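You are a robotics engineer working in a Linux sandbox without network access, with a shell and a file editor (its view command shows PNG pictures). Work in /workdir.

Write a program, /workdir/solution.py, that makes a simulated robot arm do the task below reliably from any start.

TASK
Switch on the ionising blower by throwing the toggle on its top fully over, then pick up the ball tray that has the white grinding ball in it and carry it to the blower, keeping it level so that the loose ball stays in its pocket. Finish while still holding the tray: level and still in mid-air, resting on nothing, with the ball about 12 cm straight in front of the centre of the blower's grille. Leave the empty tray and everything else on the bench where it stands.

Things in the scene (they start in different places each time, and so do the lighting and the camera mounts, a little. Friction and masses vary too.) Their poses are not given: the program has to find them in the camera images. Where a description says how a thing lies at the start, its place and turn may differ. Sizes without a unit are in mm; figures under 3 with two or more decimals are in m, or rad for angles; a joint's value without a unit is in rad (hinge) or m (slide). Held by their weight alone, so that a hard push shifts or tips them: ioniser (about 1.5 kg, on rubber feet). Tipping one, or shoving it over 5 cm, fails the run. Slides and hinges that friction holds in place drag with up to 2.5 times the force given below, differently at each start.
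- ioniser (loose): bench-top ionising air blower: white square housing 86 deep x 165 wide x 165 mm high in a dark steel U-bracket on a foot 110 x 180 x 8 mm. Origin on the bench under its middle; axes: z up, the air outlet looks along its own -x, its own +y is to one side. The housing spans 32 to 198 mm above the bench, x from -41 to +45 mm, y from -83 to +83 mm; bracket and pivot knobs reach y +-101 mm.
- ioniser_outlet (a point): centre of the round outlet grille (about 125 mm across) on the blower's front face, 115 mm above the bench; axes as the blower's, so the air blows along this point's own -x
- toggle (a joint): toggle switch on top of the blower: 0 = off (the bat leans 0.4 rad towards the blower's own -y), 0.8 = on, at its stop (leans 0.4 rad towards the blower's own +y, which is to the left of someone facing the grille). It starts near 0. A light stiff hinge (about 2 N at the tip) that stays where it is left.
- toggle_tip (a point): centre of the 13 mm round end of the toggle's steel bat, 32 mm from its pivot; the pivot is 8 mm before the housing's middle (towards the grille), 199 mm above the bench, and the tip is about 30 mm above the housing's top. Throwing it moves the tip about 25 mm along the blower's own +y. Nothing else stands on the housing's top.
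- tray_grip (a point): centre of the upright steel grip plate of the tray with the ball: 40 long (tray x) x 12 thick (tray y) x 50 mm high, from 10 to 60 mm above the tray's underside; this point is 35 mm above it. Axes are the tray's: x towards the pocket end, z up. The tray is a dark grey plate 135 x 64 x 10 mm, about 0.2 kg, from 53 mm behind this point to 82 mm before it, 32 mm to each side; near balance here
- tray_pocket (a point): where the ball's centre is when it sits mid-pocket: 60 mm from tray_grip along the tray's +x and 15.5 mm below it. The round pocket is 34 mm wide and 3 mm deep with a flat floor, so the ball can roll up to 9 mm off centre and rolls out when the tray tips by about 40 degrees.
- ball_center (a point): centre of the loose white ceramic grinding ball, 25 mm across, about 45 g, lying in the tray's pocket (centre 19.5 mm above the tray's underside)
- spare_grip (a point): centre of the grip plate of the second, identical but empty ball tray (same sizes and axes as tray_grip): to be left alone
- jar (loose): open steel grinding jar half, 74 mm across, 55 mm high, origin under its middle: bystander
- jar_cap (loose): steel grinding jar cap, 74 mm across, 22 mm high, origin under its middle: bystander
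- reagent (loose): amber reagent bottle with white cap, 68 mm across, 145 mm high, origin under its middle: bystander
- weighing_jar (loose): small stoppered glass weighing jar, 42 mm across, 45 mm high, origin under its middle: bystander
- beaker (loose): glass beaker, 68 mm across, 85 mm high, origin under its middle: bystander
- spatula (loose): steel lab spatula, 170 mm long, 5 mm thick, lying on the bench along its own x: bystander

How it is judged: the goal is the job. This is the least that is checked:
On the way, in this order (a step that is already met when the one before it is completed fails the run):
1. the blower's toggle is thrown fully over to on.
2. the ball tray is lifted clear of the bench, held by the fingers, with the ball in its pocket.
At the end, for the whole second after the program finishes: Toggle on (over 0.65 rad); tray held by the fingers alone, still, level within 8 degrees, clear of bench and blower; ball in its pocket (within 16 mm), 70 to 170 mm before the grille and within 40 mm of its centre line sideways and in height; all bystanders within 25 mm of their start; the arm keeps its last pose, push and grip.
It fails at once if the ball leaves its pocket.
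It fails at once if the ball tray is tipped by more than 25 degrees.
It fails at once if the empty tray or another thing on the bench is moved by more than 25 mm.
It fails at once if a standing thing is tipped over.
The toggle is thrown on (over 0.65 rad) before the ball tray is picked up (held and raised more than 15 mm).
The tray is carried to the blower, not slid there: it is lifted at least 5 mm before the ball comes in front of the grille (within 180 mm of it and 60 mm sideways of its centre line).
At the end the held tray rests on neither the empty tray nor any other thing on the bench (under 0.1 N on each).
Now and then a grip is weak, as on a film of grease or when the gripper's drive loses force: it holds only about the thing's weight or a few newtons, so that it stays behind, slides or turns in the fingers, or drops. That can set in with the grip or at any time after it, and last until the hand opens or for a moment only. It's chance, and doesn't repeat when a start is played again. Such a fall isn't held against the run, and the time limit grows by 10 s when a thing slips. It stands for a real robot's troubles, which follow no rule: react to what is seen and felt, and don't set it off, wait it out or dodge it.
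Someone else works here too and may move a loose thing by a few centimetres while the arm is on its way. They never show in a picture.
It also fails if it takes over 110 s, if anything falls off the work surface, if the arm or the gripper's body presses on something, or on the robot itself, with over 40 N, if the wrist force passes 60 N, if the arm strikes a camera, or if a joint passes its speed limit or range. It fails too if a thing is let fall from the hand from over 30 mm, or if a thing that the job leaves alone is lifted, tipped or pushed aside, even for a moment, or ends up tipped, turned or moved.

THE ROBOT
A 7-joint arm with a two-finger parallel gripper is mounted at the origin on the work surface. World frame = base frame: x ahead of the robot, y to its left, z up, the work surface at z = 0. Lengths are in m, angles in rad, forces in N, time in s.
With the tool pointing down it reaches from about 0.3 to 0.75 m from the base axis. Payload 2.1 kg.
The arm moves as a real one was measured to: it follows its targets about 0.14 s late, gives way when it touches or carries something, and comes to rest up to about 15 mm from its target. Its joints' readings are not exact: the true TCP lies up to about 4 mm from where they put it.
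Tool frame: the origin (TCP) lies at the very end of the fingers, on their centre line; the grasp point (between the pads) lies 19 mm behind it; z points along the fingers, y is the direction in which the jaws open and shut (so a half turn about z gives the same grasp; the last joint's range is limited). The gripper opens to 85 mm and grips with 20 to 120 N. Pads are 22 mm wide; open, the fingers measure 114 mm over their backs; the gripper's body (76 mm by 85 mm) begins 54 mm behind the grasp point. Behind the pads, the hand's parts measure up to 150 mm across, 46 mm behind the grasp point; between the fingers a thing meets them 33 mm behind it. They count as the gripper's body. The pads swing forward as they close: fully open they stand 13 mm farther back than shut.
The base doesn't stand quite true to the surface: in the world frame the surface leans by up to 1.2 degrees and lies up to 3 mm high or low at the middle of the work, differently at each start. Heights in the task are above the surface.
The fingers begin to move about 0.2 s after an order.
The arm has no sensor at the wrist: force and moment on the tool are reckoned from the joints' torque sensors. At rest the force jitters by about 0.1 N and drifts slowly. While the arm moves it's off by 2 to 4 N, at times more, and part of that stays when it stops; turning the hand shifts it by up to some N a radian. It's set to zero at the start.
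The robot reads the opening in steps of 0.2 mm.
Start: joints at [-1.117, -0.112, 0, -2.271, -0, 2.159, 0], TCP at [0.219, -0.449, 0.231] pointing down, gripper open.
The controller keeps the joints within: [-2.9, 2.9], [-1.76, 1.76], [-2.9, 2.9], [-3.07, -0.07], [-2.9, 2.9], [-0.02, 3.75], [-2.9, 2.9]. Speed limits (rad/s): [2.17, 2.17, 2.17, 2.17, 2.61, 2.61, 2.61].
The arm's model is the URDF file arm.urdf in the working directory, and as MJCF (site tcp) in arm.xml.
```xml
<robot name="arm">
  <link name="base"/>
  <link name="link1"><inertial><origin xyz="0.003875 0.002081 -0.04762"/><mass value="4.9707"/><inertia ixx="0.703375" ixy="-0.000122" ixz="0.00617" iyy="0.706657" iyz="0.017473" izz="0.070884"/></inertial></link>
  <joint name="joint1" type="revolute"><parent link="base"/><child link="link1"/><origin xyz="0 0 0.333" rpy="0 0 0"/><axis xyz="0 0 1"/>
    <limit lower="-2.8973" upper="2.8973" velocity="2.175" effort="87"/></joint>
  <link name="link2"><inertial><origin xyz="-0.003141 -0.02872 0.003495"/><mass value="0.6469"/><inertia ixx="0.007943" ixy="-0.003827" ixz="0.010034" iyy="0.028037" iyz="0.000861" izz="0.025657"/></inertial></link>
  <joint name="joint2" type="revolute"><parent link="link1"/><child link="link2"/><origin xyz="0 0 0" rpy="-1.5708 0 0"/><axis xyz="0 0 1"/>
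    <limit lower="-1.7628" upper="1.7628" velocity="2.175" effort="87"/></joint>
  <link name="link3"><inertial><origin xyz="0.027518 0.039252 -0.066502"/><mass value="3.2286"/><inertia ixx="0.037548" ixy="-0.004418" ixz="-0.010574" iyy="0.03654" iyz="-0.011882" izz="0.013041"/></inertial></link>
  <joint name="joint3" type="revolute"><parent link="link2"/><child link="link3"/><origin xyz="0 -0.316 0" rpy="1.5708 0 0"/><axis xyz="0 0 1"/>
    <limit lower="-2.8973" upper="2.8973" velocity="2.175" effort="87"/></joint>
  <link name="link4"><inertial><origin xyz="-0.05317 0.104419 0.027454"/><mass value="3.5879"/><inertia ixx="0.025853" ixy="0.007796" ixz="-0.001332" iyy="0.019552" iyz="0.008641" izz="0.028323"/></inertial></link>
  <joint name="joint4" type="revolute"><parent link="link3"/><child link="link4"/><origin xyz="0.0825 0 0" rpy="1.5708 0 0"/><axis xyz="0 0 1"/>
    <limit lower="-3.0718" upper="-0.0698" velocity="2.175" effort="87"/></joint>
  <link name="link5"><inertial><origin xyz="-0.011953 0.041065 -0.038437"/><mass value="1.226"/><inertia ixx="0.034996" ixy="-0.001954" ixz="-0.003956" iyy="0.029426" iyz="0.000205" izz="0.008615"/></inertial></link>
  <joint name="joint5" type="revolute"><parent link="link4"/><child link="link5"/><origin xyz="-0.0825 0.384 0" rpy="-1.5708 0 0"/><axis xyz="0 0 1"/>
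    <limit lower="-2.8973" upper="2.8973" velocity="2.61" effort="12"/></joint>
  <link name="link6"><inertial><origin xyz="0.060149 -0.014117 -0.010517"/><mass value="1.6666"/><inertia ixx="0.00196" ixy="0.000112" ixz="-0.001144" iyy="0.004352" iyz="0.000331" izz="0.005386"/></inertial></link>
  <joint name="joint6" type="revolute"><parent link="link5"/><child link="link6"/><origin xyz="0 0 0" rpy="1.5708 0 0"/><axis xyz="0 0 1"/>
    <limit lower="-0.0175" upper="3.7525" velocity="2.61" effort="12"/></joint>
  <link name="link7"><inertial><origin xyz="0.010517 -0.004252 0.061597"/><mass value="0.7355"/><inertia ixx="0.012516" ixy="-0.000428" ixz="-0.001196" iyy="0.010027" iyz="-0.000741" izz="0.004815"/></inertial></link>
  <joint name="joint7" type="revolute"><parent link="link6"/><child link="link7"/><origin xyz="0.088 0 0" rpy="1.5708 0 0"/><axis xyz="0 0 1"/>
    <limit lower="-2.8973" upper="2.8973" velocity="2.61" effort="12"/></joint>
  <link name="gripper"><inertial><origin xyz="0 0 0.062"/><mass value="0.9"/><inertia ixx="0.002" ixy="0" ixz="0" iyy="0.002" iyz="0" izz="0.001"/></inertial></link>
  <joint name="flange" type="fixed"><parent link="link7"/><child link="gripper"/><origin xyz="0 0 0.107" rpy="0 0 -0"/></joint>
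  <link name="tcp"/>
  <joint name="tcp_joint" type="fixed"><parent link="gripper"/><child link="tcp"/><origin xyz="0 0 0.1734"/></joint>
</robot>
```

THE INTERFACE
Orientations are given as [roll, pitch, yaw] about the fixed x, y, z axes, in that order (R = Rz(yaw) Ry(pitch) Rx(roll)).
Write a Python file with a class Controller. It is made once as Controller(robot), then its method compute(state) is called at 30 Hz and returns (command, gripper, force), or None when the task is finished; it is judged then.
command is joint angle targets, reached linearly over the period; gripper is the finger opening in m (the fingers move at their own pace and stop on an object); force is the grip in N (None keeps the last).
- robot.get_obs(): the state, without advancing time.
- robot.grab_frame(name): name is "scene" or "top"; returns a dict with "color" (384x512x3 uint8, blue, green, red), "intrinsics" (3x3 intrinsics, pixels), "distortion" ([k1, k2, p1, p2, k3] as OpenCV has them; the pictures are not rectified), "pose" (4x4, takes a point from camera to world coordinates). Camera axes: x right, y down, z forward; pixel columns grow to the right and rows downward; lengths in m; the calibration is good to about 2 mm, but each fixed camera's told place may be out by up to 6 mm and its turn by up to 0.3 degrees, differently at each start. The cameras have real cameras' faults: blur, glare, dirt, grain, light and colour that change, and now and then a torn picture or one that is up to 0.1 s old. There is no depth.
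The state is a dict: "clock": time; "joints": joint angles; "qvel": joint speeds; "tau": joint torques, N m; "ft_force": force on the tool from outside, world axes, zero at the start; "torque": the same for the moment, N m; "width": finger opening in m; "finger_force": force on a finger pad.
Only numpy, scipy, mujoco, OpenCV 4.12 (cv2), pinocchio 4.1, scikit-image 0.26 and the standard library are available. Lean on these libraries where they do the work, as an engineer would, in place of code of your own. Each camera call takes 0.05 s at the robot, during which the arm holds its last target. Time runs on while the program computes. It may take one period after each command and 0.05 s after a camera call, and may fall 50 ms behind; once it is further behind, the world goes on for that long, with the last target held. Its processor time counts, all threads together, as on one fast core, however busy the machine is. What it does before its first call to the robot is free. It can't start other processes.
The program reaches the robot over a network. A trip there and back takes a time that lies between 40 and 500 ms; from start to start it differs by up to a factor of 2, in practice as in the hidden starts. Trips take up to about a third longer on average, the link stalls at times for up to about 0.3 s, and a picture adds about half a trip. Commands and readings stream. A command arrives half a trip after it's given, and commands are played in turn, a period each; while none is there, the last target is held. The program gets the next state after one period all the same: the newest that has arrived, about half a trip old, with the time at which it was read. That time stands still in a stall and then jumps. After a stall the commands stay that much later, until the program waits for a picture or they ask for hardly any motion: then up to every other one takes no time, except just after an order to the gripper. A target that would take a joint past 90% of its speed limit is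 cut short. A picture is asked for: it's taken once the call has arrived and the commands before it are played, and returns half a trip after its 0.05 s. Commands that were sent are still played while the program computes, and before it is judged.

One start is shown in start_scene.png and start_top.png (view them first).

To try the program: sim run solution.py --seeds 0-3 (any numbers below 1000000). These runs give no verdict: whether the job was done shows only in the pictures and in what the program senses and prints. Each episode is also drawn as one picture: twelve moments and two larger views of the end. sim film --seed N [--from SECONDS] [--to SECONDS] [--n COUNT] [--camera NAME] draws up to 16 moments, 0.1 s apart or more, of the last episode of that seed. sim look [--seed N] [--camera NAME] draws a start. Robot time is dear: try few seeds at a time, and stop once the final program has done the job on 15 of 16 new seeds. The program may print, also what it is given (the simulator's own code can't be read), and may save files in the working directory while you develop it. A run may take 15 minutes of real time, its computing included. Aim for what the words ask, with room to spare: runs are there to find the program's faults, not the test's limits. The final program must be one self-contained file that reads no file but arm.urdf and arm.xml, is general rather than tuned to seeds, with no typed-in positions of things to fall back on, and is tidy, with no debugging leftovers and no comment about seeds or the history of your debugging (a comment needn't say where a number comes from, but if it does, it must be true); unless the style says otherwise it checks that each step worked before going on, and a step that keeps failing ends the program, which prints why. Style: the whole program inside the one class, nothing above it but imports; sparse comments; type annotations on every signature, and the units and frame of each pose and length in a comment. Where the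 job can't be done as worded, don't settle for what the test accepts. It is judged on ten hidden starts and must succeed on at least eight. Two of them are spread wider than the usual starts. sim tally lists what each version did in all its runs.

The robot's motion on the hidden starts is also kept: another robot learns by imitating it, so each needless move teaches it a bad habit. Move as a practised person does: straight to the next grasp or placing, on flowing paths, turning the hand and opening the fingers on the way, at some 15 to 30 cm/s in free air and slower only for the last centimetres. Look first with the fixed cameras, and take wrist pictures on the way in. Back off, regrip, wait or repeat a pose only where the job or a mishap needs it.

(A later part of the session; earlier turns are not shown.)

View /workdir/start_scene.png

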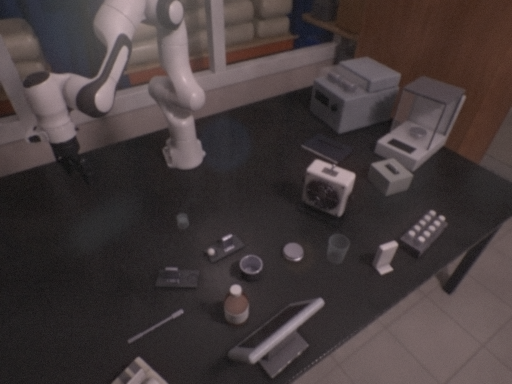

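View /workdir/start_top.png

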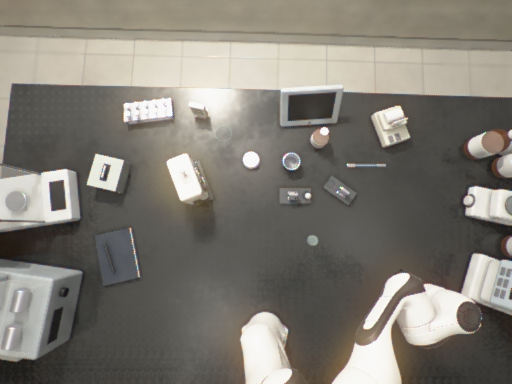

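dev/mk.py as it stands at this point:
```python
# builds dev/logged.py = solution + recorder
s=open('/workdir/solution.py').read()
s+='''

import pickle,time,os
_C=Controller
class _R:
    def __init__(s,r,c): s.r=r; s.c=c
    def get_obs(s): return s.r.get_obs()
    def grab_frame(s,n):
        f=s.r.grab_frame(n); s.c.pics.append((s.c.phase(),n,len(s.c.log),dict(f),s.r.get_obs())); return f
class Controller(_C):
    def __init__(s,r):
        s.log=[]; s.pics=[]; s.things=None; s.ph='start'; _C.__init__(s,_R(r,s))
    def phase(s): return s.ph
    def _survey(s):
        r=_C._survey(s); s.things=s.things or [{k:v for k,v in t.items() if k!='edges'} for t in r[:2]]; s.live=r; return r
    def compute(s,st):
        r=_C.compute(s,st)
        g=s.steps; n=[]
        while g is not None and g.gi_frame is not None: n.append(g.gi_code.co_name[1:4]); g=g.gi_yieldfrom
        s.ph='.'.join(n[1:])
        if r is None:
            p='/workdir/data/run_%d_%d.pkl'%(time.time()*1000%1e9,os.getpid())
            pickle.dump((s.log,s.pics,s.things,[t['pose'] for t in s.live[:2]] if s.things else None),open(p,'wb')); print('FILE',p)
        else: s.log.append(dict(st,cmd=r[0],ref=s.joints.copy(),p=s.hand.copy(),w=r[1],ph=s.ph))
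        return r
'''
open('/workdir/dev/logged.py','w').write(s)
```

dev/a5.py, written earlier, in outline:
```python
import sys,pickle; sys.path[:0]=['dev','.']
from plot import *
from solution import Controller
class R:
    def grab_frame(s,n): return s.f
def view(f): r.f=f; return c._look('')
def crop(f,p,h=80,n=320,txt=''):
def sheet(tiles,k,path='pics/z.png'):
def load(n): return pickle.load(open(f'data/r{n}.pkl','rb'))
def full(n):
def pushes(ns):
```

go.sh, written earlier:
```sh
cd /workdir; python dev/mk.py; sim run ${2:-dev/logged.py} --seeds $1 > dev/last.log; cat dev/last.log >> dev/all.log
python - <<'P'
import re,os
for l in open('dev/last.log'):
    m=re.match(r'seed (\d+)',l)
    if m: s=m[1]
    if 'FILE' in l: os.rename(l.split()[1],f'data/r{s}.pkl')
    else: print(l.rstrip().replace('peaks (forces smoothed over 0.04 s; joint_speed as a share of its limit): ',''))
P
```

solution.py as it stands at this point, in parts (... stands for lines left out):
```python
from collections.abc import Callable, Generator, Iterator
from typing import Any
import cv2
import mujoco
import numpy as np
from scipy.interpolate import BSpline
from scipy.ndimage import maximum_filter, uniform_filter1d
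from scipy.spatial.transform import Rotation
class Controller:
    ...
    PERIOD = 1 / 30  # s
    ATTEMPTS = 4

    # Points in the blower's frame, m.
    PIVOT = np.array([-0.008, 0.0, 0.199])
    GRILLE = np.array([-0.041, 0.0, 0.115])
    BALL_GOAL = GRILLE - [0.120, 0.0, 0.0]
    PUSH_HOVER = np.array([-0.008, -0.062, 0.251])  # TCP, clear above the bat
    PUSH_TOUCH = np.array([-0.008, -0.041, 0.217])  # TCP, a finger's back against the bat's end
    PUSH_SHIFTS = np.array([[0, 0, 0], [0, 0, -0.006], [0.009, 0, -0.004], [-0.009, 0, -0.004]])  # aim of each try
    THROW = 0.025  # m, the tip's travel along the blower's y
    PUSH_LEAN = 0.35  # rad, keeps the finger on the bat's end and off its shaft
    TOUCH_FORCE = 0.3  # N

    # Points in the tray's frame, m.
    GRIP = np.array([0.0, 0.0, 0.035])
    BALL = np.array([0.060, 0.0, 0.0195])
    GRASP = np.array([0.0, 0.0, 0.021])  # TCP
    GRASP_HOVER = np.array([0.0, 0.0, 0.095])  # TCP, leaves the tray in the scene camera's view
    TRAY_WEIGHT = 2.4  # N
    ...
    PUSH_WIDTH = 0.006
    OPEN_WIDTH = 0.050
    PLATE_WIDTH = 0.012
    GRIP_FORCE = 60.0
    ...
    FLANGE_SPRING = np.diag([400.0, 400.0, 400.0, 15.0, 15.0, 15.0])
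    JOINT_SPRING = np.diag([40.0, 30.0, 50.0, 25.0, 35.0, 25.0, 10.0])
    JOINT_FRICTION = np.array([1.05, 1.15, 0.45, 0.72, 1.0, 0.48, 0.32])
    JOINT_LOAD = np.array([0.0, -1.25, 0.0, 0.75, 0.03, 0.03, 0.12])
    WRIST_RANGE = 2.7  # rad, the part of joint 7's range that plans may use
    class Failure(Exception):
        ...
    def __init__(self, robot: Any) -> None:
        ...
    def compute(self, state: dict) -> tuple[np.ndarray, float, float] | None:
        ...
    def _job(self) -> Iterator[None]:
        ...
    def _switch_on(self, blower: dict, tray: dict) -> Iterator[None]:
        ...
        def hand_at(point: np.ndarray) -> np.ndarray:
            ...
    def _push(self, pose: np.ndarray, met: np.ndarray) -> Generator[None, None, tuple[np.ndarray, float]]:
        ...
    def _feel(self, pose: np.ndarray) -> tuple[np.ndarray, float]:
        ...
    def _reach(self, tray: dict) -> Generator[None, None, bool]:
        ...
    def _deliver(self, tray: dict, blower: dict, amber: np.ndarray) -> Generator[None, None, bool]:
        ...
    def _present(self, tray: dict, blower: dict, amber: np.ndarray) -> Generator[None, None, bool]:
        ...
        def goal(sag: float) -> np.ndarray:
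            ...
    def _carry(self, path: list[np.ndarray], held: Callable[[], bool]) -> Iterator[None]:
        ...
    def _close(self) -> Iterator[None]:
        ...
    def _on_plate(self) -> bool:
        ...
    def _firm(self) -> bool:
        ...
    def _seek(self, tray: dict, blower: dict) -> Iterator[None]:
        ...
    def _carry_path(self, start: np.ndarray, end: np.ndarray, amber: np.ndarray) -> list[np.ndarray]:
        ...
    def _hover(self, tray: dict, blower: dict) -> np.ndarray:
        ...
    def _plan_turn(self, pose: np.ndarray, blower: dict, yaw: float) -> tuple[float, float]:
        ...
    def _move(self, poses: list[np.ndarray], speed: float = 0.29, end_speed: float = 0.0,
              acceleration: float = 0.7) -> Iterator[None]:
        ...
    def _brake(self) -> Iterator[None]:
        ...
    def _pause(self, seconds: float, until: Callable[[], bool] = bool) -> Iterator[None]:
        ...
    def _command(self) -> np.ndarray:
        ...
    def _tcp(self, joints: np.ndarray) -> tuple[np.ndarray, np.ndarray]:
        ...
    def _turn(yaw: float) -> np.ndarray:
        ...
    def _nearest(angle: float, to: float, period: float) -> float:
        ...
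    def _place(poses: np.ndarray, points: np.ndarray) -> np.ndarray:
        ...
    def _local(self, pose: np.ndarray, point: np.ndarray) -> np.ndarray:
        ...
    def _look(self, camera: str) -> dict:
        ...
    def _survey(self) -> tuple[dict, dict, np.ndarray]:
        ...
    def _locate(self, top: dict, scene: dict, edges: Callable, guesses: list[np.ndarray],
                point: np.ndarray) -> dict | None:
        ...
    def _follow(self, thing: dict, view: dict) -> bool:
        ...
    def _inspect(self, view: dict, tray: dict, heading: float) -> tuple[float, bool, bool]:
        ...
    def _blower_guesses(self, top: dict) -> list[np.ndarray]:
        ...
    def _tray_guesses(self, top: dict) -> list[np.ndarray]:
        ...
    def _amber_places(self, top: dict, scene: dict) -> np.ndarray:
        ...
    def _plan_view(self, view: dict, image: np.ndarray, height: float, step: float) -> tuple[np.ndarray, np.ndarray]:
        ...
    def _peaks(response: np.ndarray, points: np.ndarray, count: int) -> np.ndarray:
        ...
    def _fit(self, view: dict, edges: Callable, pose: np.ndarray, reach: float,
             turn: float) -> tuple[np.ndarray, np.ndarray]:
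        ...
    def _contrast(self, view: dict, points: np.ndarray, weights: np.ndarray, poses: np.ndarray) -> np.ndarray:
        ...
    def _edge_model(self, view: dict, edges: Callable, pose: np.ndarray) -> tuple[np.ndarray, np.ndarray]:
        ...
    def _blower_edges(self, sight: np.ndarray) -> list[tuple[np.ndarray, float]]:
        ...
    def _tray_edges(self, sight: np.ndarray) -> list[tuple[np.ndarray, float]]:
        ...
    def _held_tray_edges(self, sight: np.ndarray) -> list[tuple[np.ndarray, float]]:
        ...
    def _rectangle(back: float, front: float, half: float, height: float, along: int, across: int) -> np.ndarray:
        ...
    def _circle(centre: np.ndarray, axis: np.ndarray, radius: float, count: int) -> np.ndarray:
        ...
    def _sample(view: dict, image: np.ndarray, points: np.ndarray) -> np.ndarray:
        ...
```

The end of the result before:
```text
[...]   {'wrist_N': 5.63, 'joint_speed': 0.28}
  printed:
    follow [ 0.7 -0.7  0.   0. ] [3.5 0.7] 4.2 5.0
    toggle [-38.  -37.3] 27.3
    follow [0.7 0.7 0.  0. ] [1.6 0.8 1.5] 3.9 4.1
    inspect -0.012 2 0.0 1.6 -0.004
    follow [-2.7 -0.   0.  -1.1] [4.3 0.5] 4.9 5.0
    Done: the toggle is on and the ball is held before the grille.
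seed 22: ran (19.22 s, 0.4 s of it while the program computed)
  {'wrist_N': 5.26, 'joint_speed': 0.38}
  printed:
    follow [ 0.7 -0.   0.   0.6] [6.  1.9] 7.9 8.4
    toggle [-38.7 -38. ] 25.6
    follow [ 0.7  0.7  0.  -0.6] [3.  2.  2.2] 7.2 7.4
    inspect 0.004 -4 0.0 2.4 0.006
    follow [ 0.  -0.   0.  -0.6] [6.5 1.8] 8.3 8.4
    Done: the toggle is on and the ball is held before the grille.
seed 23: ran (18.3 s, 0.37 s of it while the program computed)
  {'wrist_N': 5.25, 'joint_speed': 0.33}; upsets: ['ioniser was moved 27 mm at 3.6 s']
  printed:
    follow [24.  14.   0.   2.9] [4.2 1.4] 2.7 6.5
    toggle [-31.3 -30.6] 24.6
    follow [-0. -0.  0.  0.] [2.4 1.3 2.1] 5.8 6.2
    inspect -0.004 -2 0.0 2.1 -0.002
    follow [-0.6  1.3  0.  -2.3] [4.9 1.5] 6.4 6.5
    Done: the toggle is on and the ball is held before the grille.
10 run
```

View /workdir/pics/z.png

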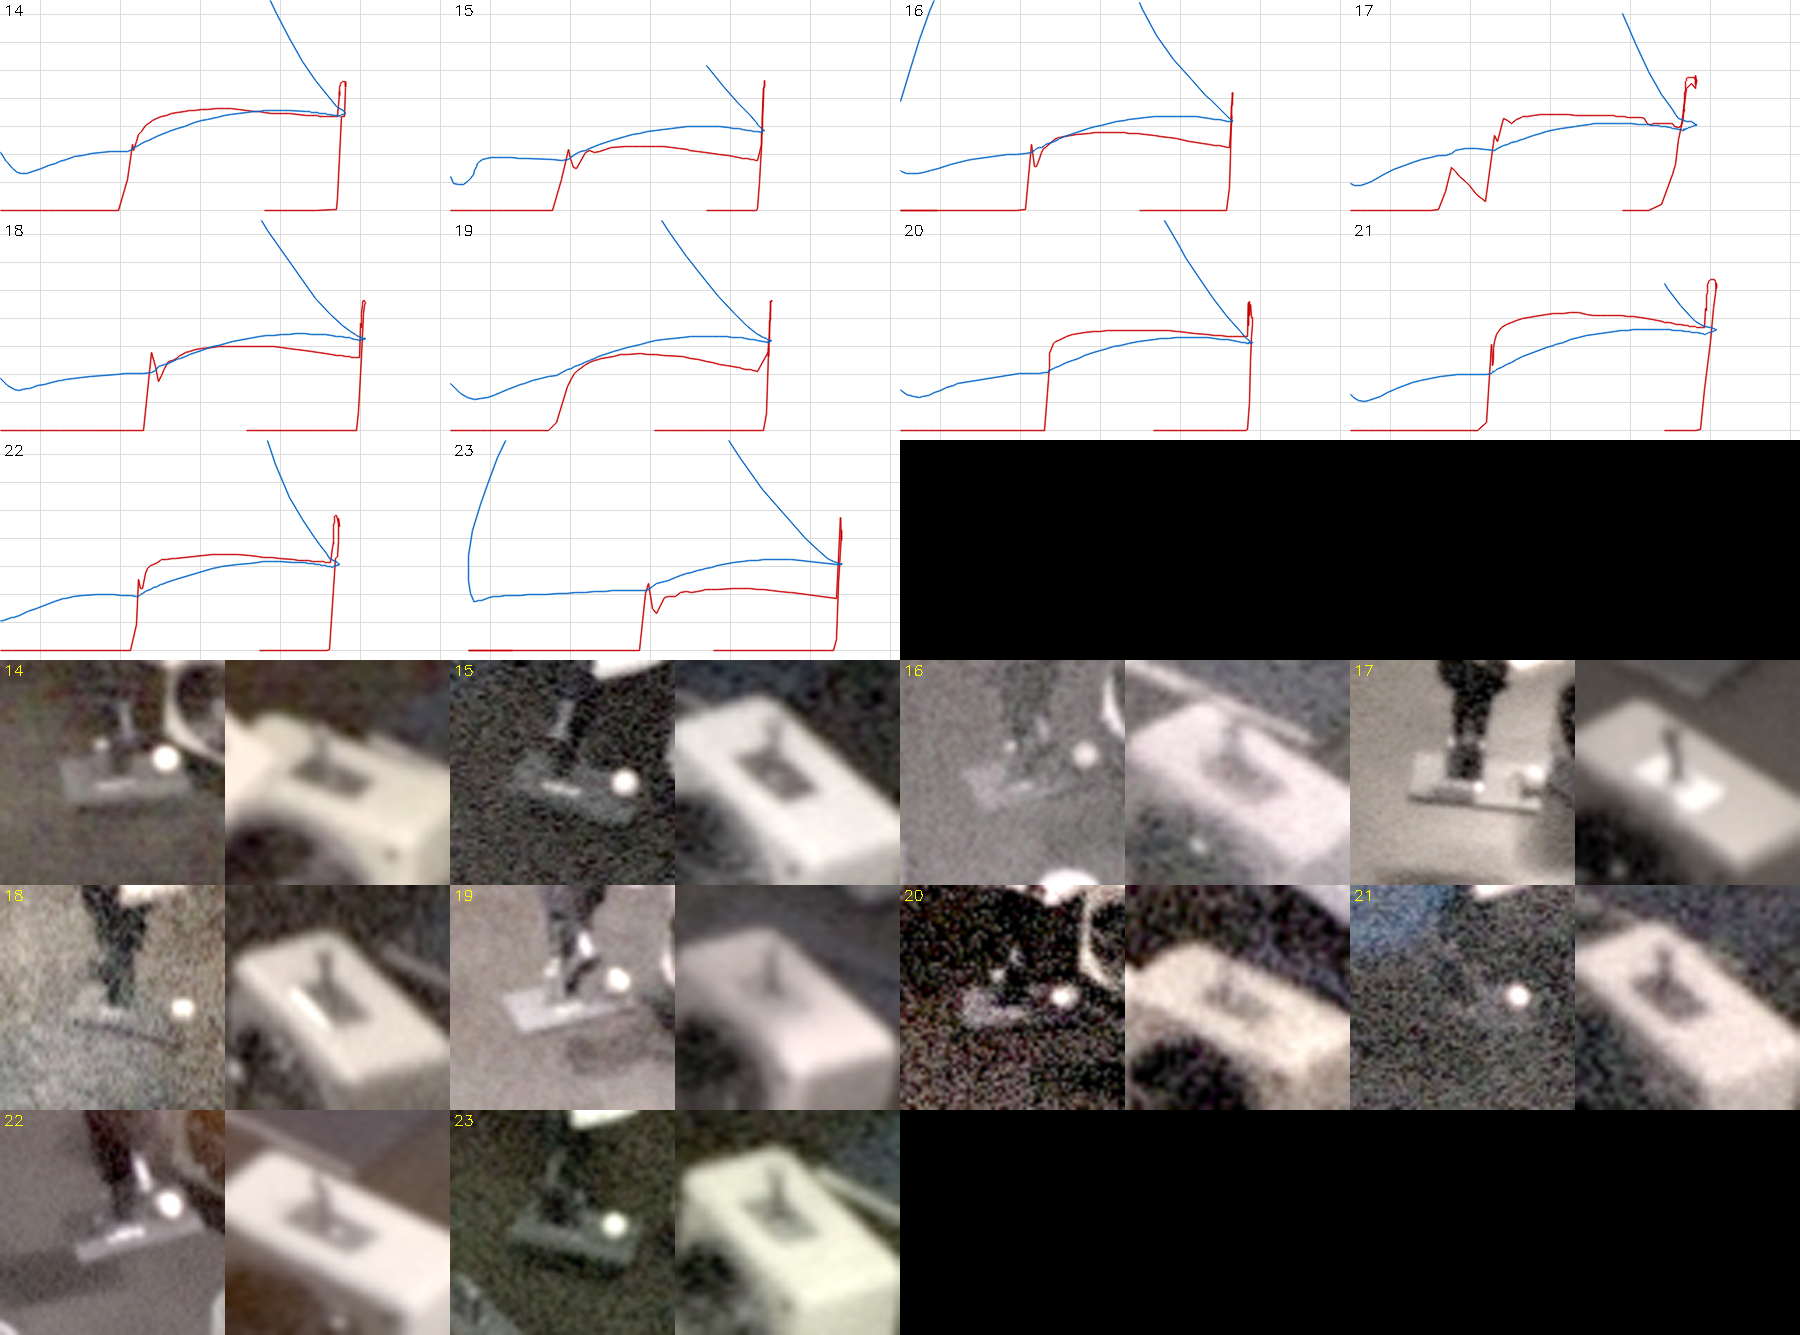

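```bash
cd /workdir; cp data/r17.pkl data/r17_0.pkl; python dev/mk.py; i=0; for mod in "PUSH_WIDTH=0.002" "PUSH_SHIFTS=np.array([[-0.004,0,0]])" "PUSH_SHIFTS=np.array([[0,0,-0.004]])"; do i=$((i+1)); (cat dev/logged.py; echo "    $mod
    def _reach(s,t):
        s._look('scene'); raise s.Failure('short test'); yield") > dev/t.py; bash dev/go.sh 17 dev/t.py | grep -E "toggle|seed 17:"; mv data/r17.pkl data/r17_$i.pkl; done; python -c "
import sys; sys.path.insert(0,'dev')
from a5 import *
ns=['17_0','17_1','17_2','17_3']; pushes(ns); T=[]
for n in ns+[1,5,9,10]:
  L,pics,th,fin=load(n); B=fin[0]; R=c._turn(B[3]); f=pics[3][3]; S=c._fit(view(f),c._blower_edges,B+th[0]['offset'],.008,.08)[0]
  cen=S[:3]+[0,0,.21]; im=crop(f,cen,25,450,str(n))
  pr=lambda p:cv2.projectPoints(((p-f['pose'][:3,3])@f['pose'][:3,:3])[None],np.zeros(3),np.zeros(3),f['intrinsics'],f['distortion'])[0].ravel()
  for a,col in ((0,(0,0,255)),(.65,(0,255,255)),(.8,(0,255,0))):
    P=[tuple(np.int32((pr(c._place(S,c.PIVOT+r*np.array([0,np.sin(a-.4),np.cos(a-.4)]))[0])-pr(cen))*18+224.5)) for r in (0,.032)]; cv2.line(im,*P,col,1)
  T.append(im)
  if n=='17_0':
    I=[i for i,l in enumerate(L) if 0<l['finger_force']<5 and l['ph'].startswith('swi')]; f0=L[I[0]-2]['ft_force']
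    for l in L[I[0]:I[0]+12]+L[I[-1]-8:I[-1]+3]: print(l['ph'],c._local(B,fk(l['joints']))*1e3,'%.2f'%(2*l['finger_force']),(l['ft_force']-f0)@R,l['width'])
sheet(T,4)
a=[cv2.imread('pics/'+x+'.png') for x in 'pz']; cv2.imwrite('pics/z.png',np.vstack(a))"
```

View /workdir/pics/z.png

```text
seed 17: ran (14.43 s, 0.23 s of it while the program computed)
    toggle [-42.  -40.9] 29.3
seed 17: ran (13.22 s, 0.2 s of it while the program computed)
    toggle [-46.4 -45.5] 24.3
seed 17: ran (14.32 s, 0.19 s of it while the program computed)
    toggle [-45.4 -44.6] 28.7
swi.pus [ -6.7 -43.9 216.8] 0.00 [ 0.1 -0.  -0. ] 0.006104
swi.pus [ -6.7 -43.1 216.8] 0.65 [ 0.6 -0.6 -0.7] 0.006104
swi.pus [ -6.6 -42.3 217.1] 1.52 [ 1.3 -2.1 -0.6] 0.006104
swi.pus [ -6.3 -41.8 217.4] 1.39 [ 1.4 -1.9 -0.4] 0.006104
swi.pus [ -6.  -41.3 217.6] 1.20 [ 1.3 -1.8 -0.4] 0.006104
swi.pus [ -5.8 -40.6 217.7] 1.03 [ 1.2 -1.7 -0.3] 0.006104
swi.pus [ -5.6 -40.  217.7] 0.88 [ 1.  -1.7 -0.2] 0.006104
swi.pus [ -5.4 -39.1 217.7] 0.56 [ 0.6 -1.2  0.2] 0.006104
swi.pus [ -5.3 -38.  217.5] 0.32 [ 0.9 -1.   0.2] 0.006104
swi.pus [ -5.3 -37.  217.4] 2.67 [ 0.6 -2.5  0.3] 0.006104
swi.pus [ -5.3 -36.5 217.7] 2.46 [ 0.7 -2.7  0.1] 0.006104
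swi.pus [ -5.5 -35.8 218. ] 3.28 [ 1.1 -2.6  0.2] 0.006104
swi [ -5.6 -11.7 220.6] 4.68 [ 1.9 -4.7  0.7] 0.005886000000000001
swi [ -5.6 -11.9 220.7] 4.33 [ 2.2 -3.9 -0. ] 0.005886000000000001
swi [ -5.9 -12.4 221. ] 4.51 [ 2.8 -3.2 -1.8] 0.005886000000000001
swi [ -6.1 -12.9 221.1] 4.33 [ 3.  -2.8 -2.3] 0.005886000000000001
swi [ -6.1 -13.6 221.3] 3.03 [ 3.1  0.7 -1. ] 0.006104
swi [ -6.  -13.9 221.4] 2.52 [ 2.7  2.8 -1.9] 0.006104
swi [ -5.9 -14.3 222. ] 1.64 [ 2.5  2.1 -2.1] 0.006104
swi [ -5.9 -14.7 222.6] 1.27 [ 2.1  2.1 -1.9] 0.006104
swi [ -6.1 -16.  224.5] 0.21 [ 1.8  1.1 -1.3] 0.006104
swi [ -6.8 -17.7 227.4] 0.00 [ 1.6  0.5 -0.2] 0.006104
swi [ -7.9 -19.3 230.8] 0.00 [1.2 0.4 0.2] 0.006104
```

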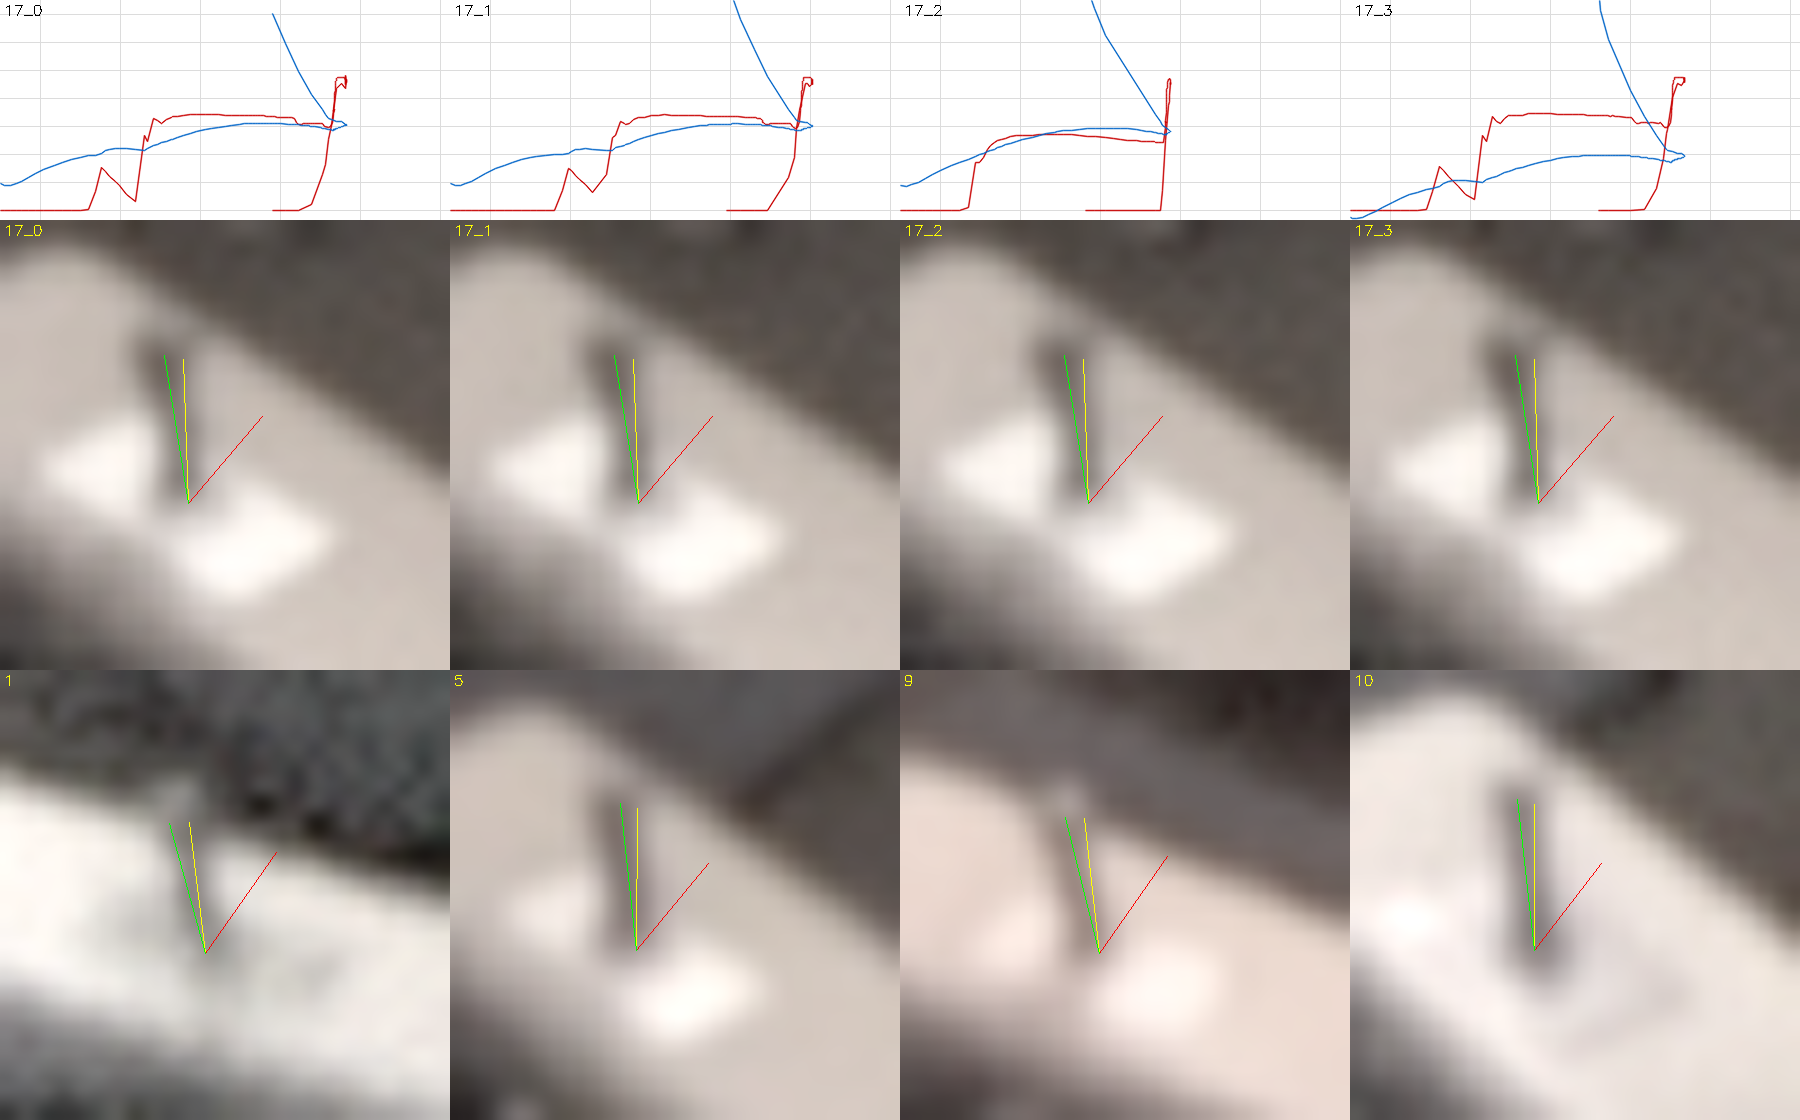

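```bash
cd /workdir; cp data/r17_0.pkl data/r17.pkl; python -c "
import sys; sys.path.insert(0,'dev')
from a5 import *
o=[]
for n in range(4,24):
  L,pics,th,fin=load(n); B=fin[0]; R=c._turn(B[3])
  I=[i for i,l in enumerate(L) if 0<l['finger_force']<5 and l['ph'].startswith('swi')]; f0=np.mean([l['ft_force'] for l in L[I[0]-4:I[0]-1]],0)
  o.append([c._local(B,fk(L[I[0]]['joints']))[0]*1e3,np.mean([(L[i]['ft_force']-f0)@R for i in I[2:10]],0)[0]])
print(np.array(o).T,np.mean(o,0))"
sed -i 's/PUSH_HOVER = np.array(\[-0.008/PUSH_HOVER = np.array([-0.010/; s/PUSH_TOUCH = np.array(\[-0.008, -0.041/PUSH_TOUCH = np.array([-0.010, -0.040/' solution.py
python dev/mk.py
cat > dev/inj.txt <<'E'

_L=Controller
class Controller(_L):
    k=0
    def compute(s,st):
        carrying=s.payload>0
        if carrying or s.k: s.k+=1
        if MODE=='weak' and 55<s.k and not getattr(s,'over',False):
            st=dict(st,finger_force=min(st['finger_force'],3.0)); s.over=s.width>0
        if MODE=='blip' and 55<s.k<60: st=dict(st,finger_force=3.0)
        r=_L.compute(s,st)
        if r is None: return r
        if MODE=='drop' and 45<s.k<55: return r[0],0.016,r[2]
        if MODE=='behind' and 0<s.k<22: return r[0],0.015,r[2]
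        return r
    def _survey(s):
        first=s.things is None; r=_L._survey(s)
        if MODE=='moved' and first:
            r[1]['pose']=r[1]['pose']+[.025,-.028,0,.15]; s.PUSH_SHIFTS=s.PUSH_SHIFTS+np.array([[0,0,.022],[0,0,0],[0,0,0],[0,0,0]])
        return r
E
for p in "weak 24" "blip 25" "drop 26" "behind 27" "moved 28"; do set -- $p; (cat dev/logged.py; echo "MODE='$1'"; cat dev/inj.txt) > dev/t.py; echo "== $1"; bash dev/go.sh $2 dev/t.py | grep -v "1 run"; done
```

```text
[[-6.1 -6.6 -6.2 -6.6 -7.2 -7.3 -6.3 -5.7 -6.1 -6.9 -7.4 -6.1 -6.6 -6.7 -5.9 -5.9 -7.2 -6.2 -7.4 -6.3]
 [ 0.5  0.8  1.1  0.1  0.7 -0.2  0.5  1.2  1.2  0.8 -0.4  0.7  0.6  1.   0.4 -0.7  0.4  0.6  0.   0.2]] [-6.5  0.5]
== weak
seed 24: ran (29.05 s, 0.45 s of it while the program computed)
  {'wrist_N': 11.7, 'joint_speed': 0.39}; upsets: ['ioniser was moved 35 mm at 4.9 s']
  printed:
    follow [-29.3 -16.    0.   -1.1] [5.  1.4] 3.4 7.2
    toggle [-45.6 -45. ] 25.9
    follow [ 0.7 -0.7  0.  -0.6] [3.2 1.4 1.9] 6.5 6.8
    Mishap: the tray is held badly; putting it back to grip it anew.
    inspect -0.002 8 0.22 1.9 0.012
    follow [-0.7  0.7  0.  -1.1] [5.6 1.5] 7.1 7.2
    Done: the toggle is on and the ball is held before the grille.
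seed 24 drawn, picture: /workdir/pics/film_62_24.png
== blip
seed 25: ran (22.39 s, 0.4 s of it while the program computed)
  {'wrist_N': 7.49, 'joint_speed': 0.39}
  printed:
    follow [ 0.7 -0.   0.  -1.1] [3.8 1.6] 5.4 5.6
    toggle [-44.8 -44. ] 28.6
    follow [ 0.7 -0.7  0.  -1.1] [1.7 1.1 1.7] 4.4 5.2
    Mishap: the grip weakened for a moment.
    inspect -0.004 2 0.0 1.6 0.0
    follow [-0.7 -0.   0.   0. ] [4.  1.5] 5.5 5.6
    Done: the toggle is on and the ball is held before the grille.
seed 25 drawn, picture: /workdir/pics/film_63_25.png
== drop
seed 26: ran (36.92 s, 0.99 s of it while the program computed)
  {'wrist_N': 47.74, 'joint_speed': 1.02}
  printed:
    follow [ 0.7 -0.   0.   0. ] [4.3 1.5] 5.8 6.7
    toggle [-43.4 -42.3] 25.8
    follow [-2.   0.7  0.  -1.7] [2.  1.  1.6] 4.6 5.4
    inspect 0.01 -24 0.38 0.3 0.014
    follow [-0.6 -0.   0.  -1.7] [4.3 1.4] 5.7 6.7
    Mishap: the tray slipped out of the fingers.
    follow [ 9.3  6.7  0.  11.5] [1.  0.4 0.9] 2.0 3.6
    Mishap: a finger met something on the way down.
    follow [ 4.   6.   0.  11.5] [ 1.3 -0.   0.9] 2.0 3.6
    follow [ 2.  10.7  0.   1.1] [ 1.9 -0.   0.6] 2.3 3.6
    Mishap: a finger met something on the way down.
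    follow [-13.3  23.3   0.  -18.3] [1.5 0.2 0.3] 1.3 3.6
    follow [61.4 48.7  0.  16.6] [1.6 0.8 1. ] 1.0 2.7
    Mishap: the fingers missed the grip plate.
    follow [-42.   41.3   0.    8.6] [2.4 0.4 0.2] 0.9 2.7
    Stopped: the tray could not be picked up and carried
seed 26 drawn, picture: /workdir/pics/film_64_26.png
== behind
seed 27: ran (26.85 s, 0.56 s of it while the program computed)
  {'wrist_N': 5.31, 'joint_speed': 0.4}; upsets: ['ioniser was moved 32 mm at 4.4 s']
  printed:
    follow [-26.7  16.7   0.   -1.7] [5.2 2.3] 4.4 8.1
    toggle [-39.1 -37.6] 27.4
    follow [-0.  -0.   0.   0.6] [4.  1.5 2.1] 7.7 8.0
    Mishap: the tray is held badly; putting it back to grip it anew.
    Mishap: the tray slipped out of the fingers.
    follow [ 1.3  0.7  0.  -2.3] [3.8 1.4 2.1] 7.3 8.0
    follow [ 1.3  0.7  0.  -2.3] [3.8 1.4 2.1] 7.3 8.0
    inspect 0.006 -2 0.0 2.4 0.012
    follow [-0.   1.3  0.   1.1] [5.7 2.3] 8.0 8.1
    Done: the toggle is on and the ball is held before the grille.
seed 27 drawn, picture: /workdir/pics/film_65_27.png
== moved
seed 28: ran (29.25 s, 0.47 s of it while the program computed)
  {'wrist_N': 5.38, 'joint_speed': 0.39}
  printed:
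    follow [ 0. -0.  0.  0.] [5.3 2.3] 7.6 7.9
    toggle [-29.4 -28.4] 7.4
    Mishap: the toggle did not go fully over.
    follow [ 0.  -0.7  0.   0. ] [5.3 2.3] 7.6 7.9
    toggle [-46.5 -45.8] 26.1
    follow [-24.7  28.    0.   -8. ] [2.9 1.7 2.4] 0.4 7.3
    inspect -0.006 2 0.0 2.5 0.014
    follow [ 0. -0.  0.  0.] [5.5 2.3] 7.8 7.9
    Done: the toggle is on and the ball is held before the grille.
seed 28 drawn, picture: /workdir/pics/film_66_28.png
```

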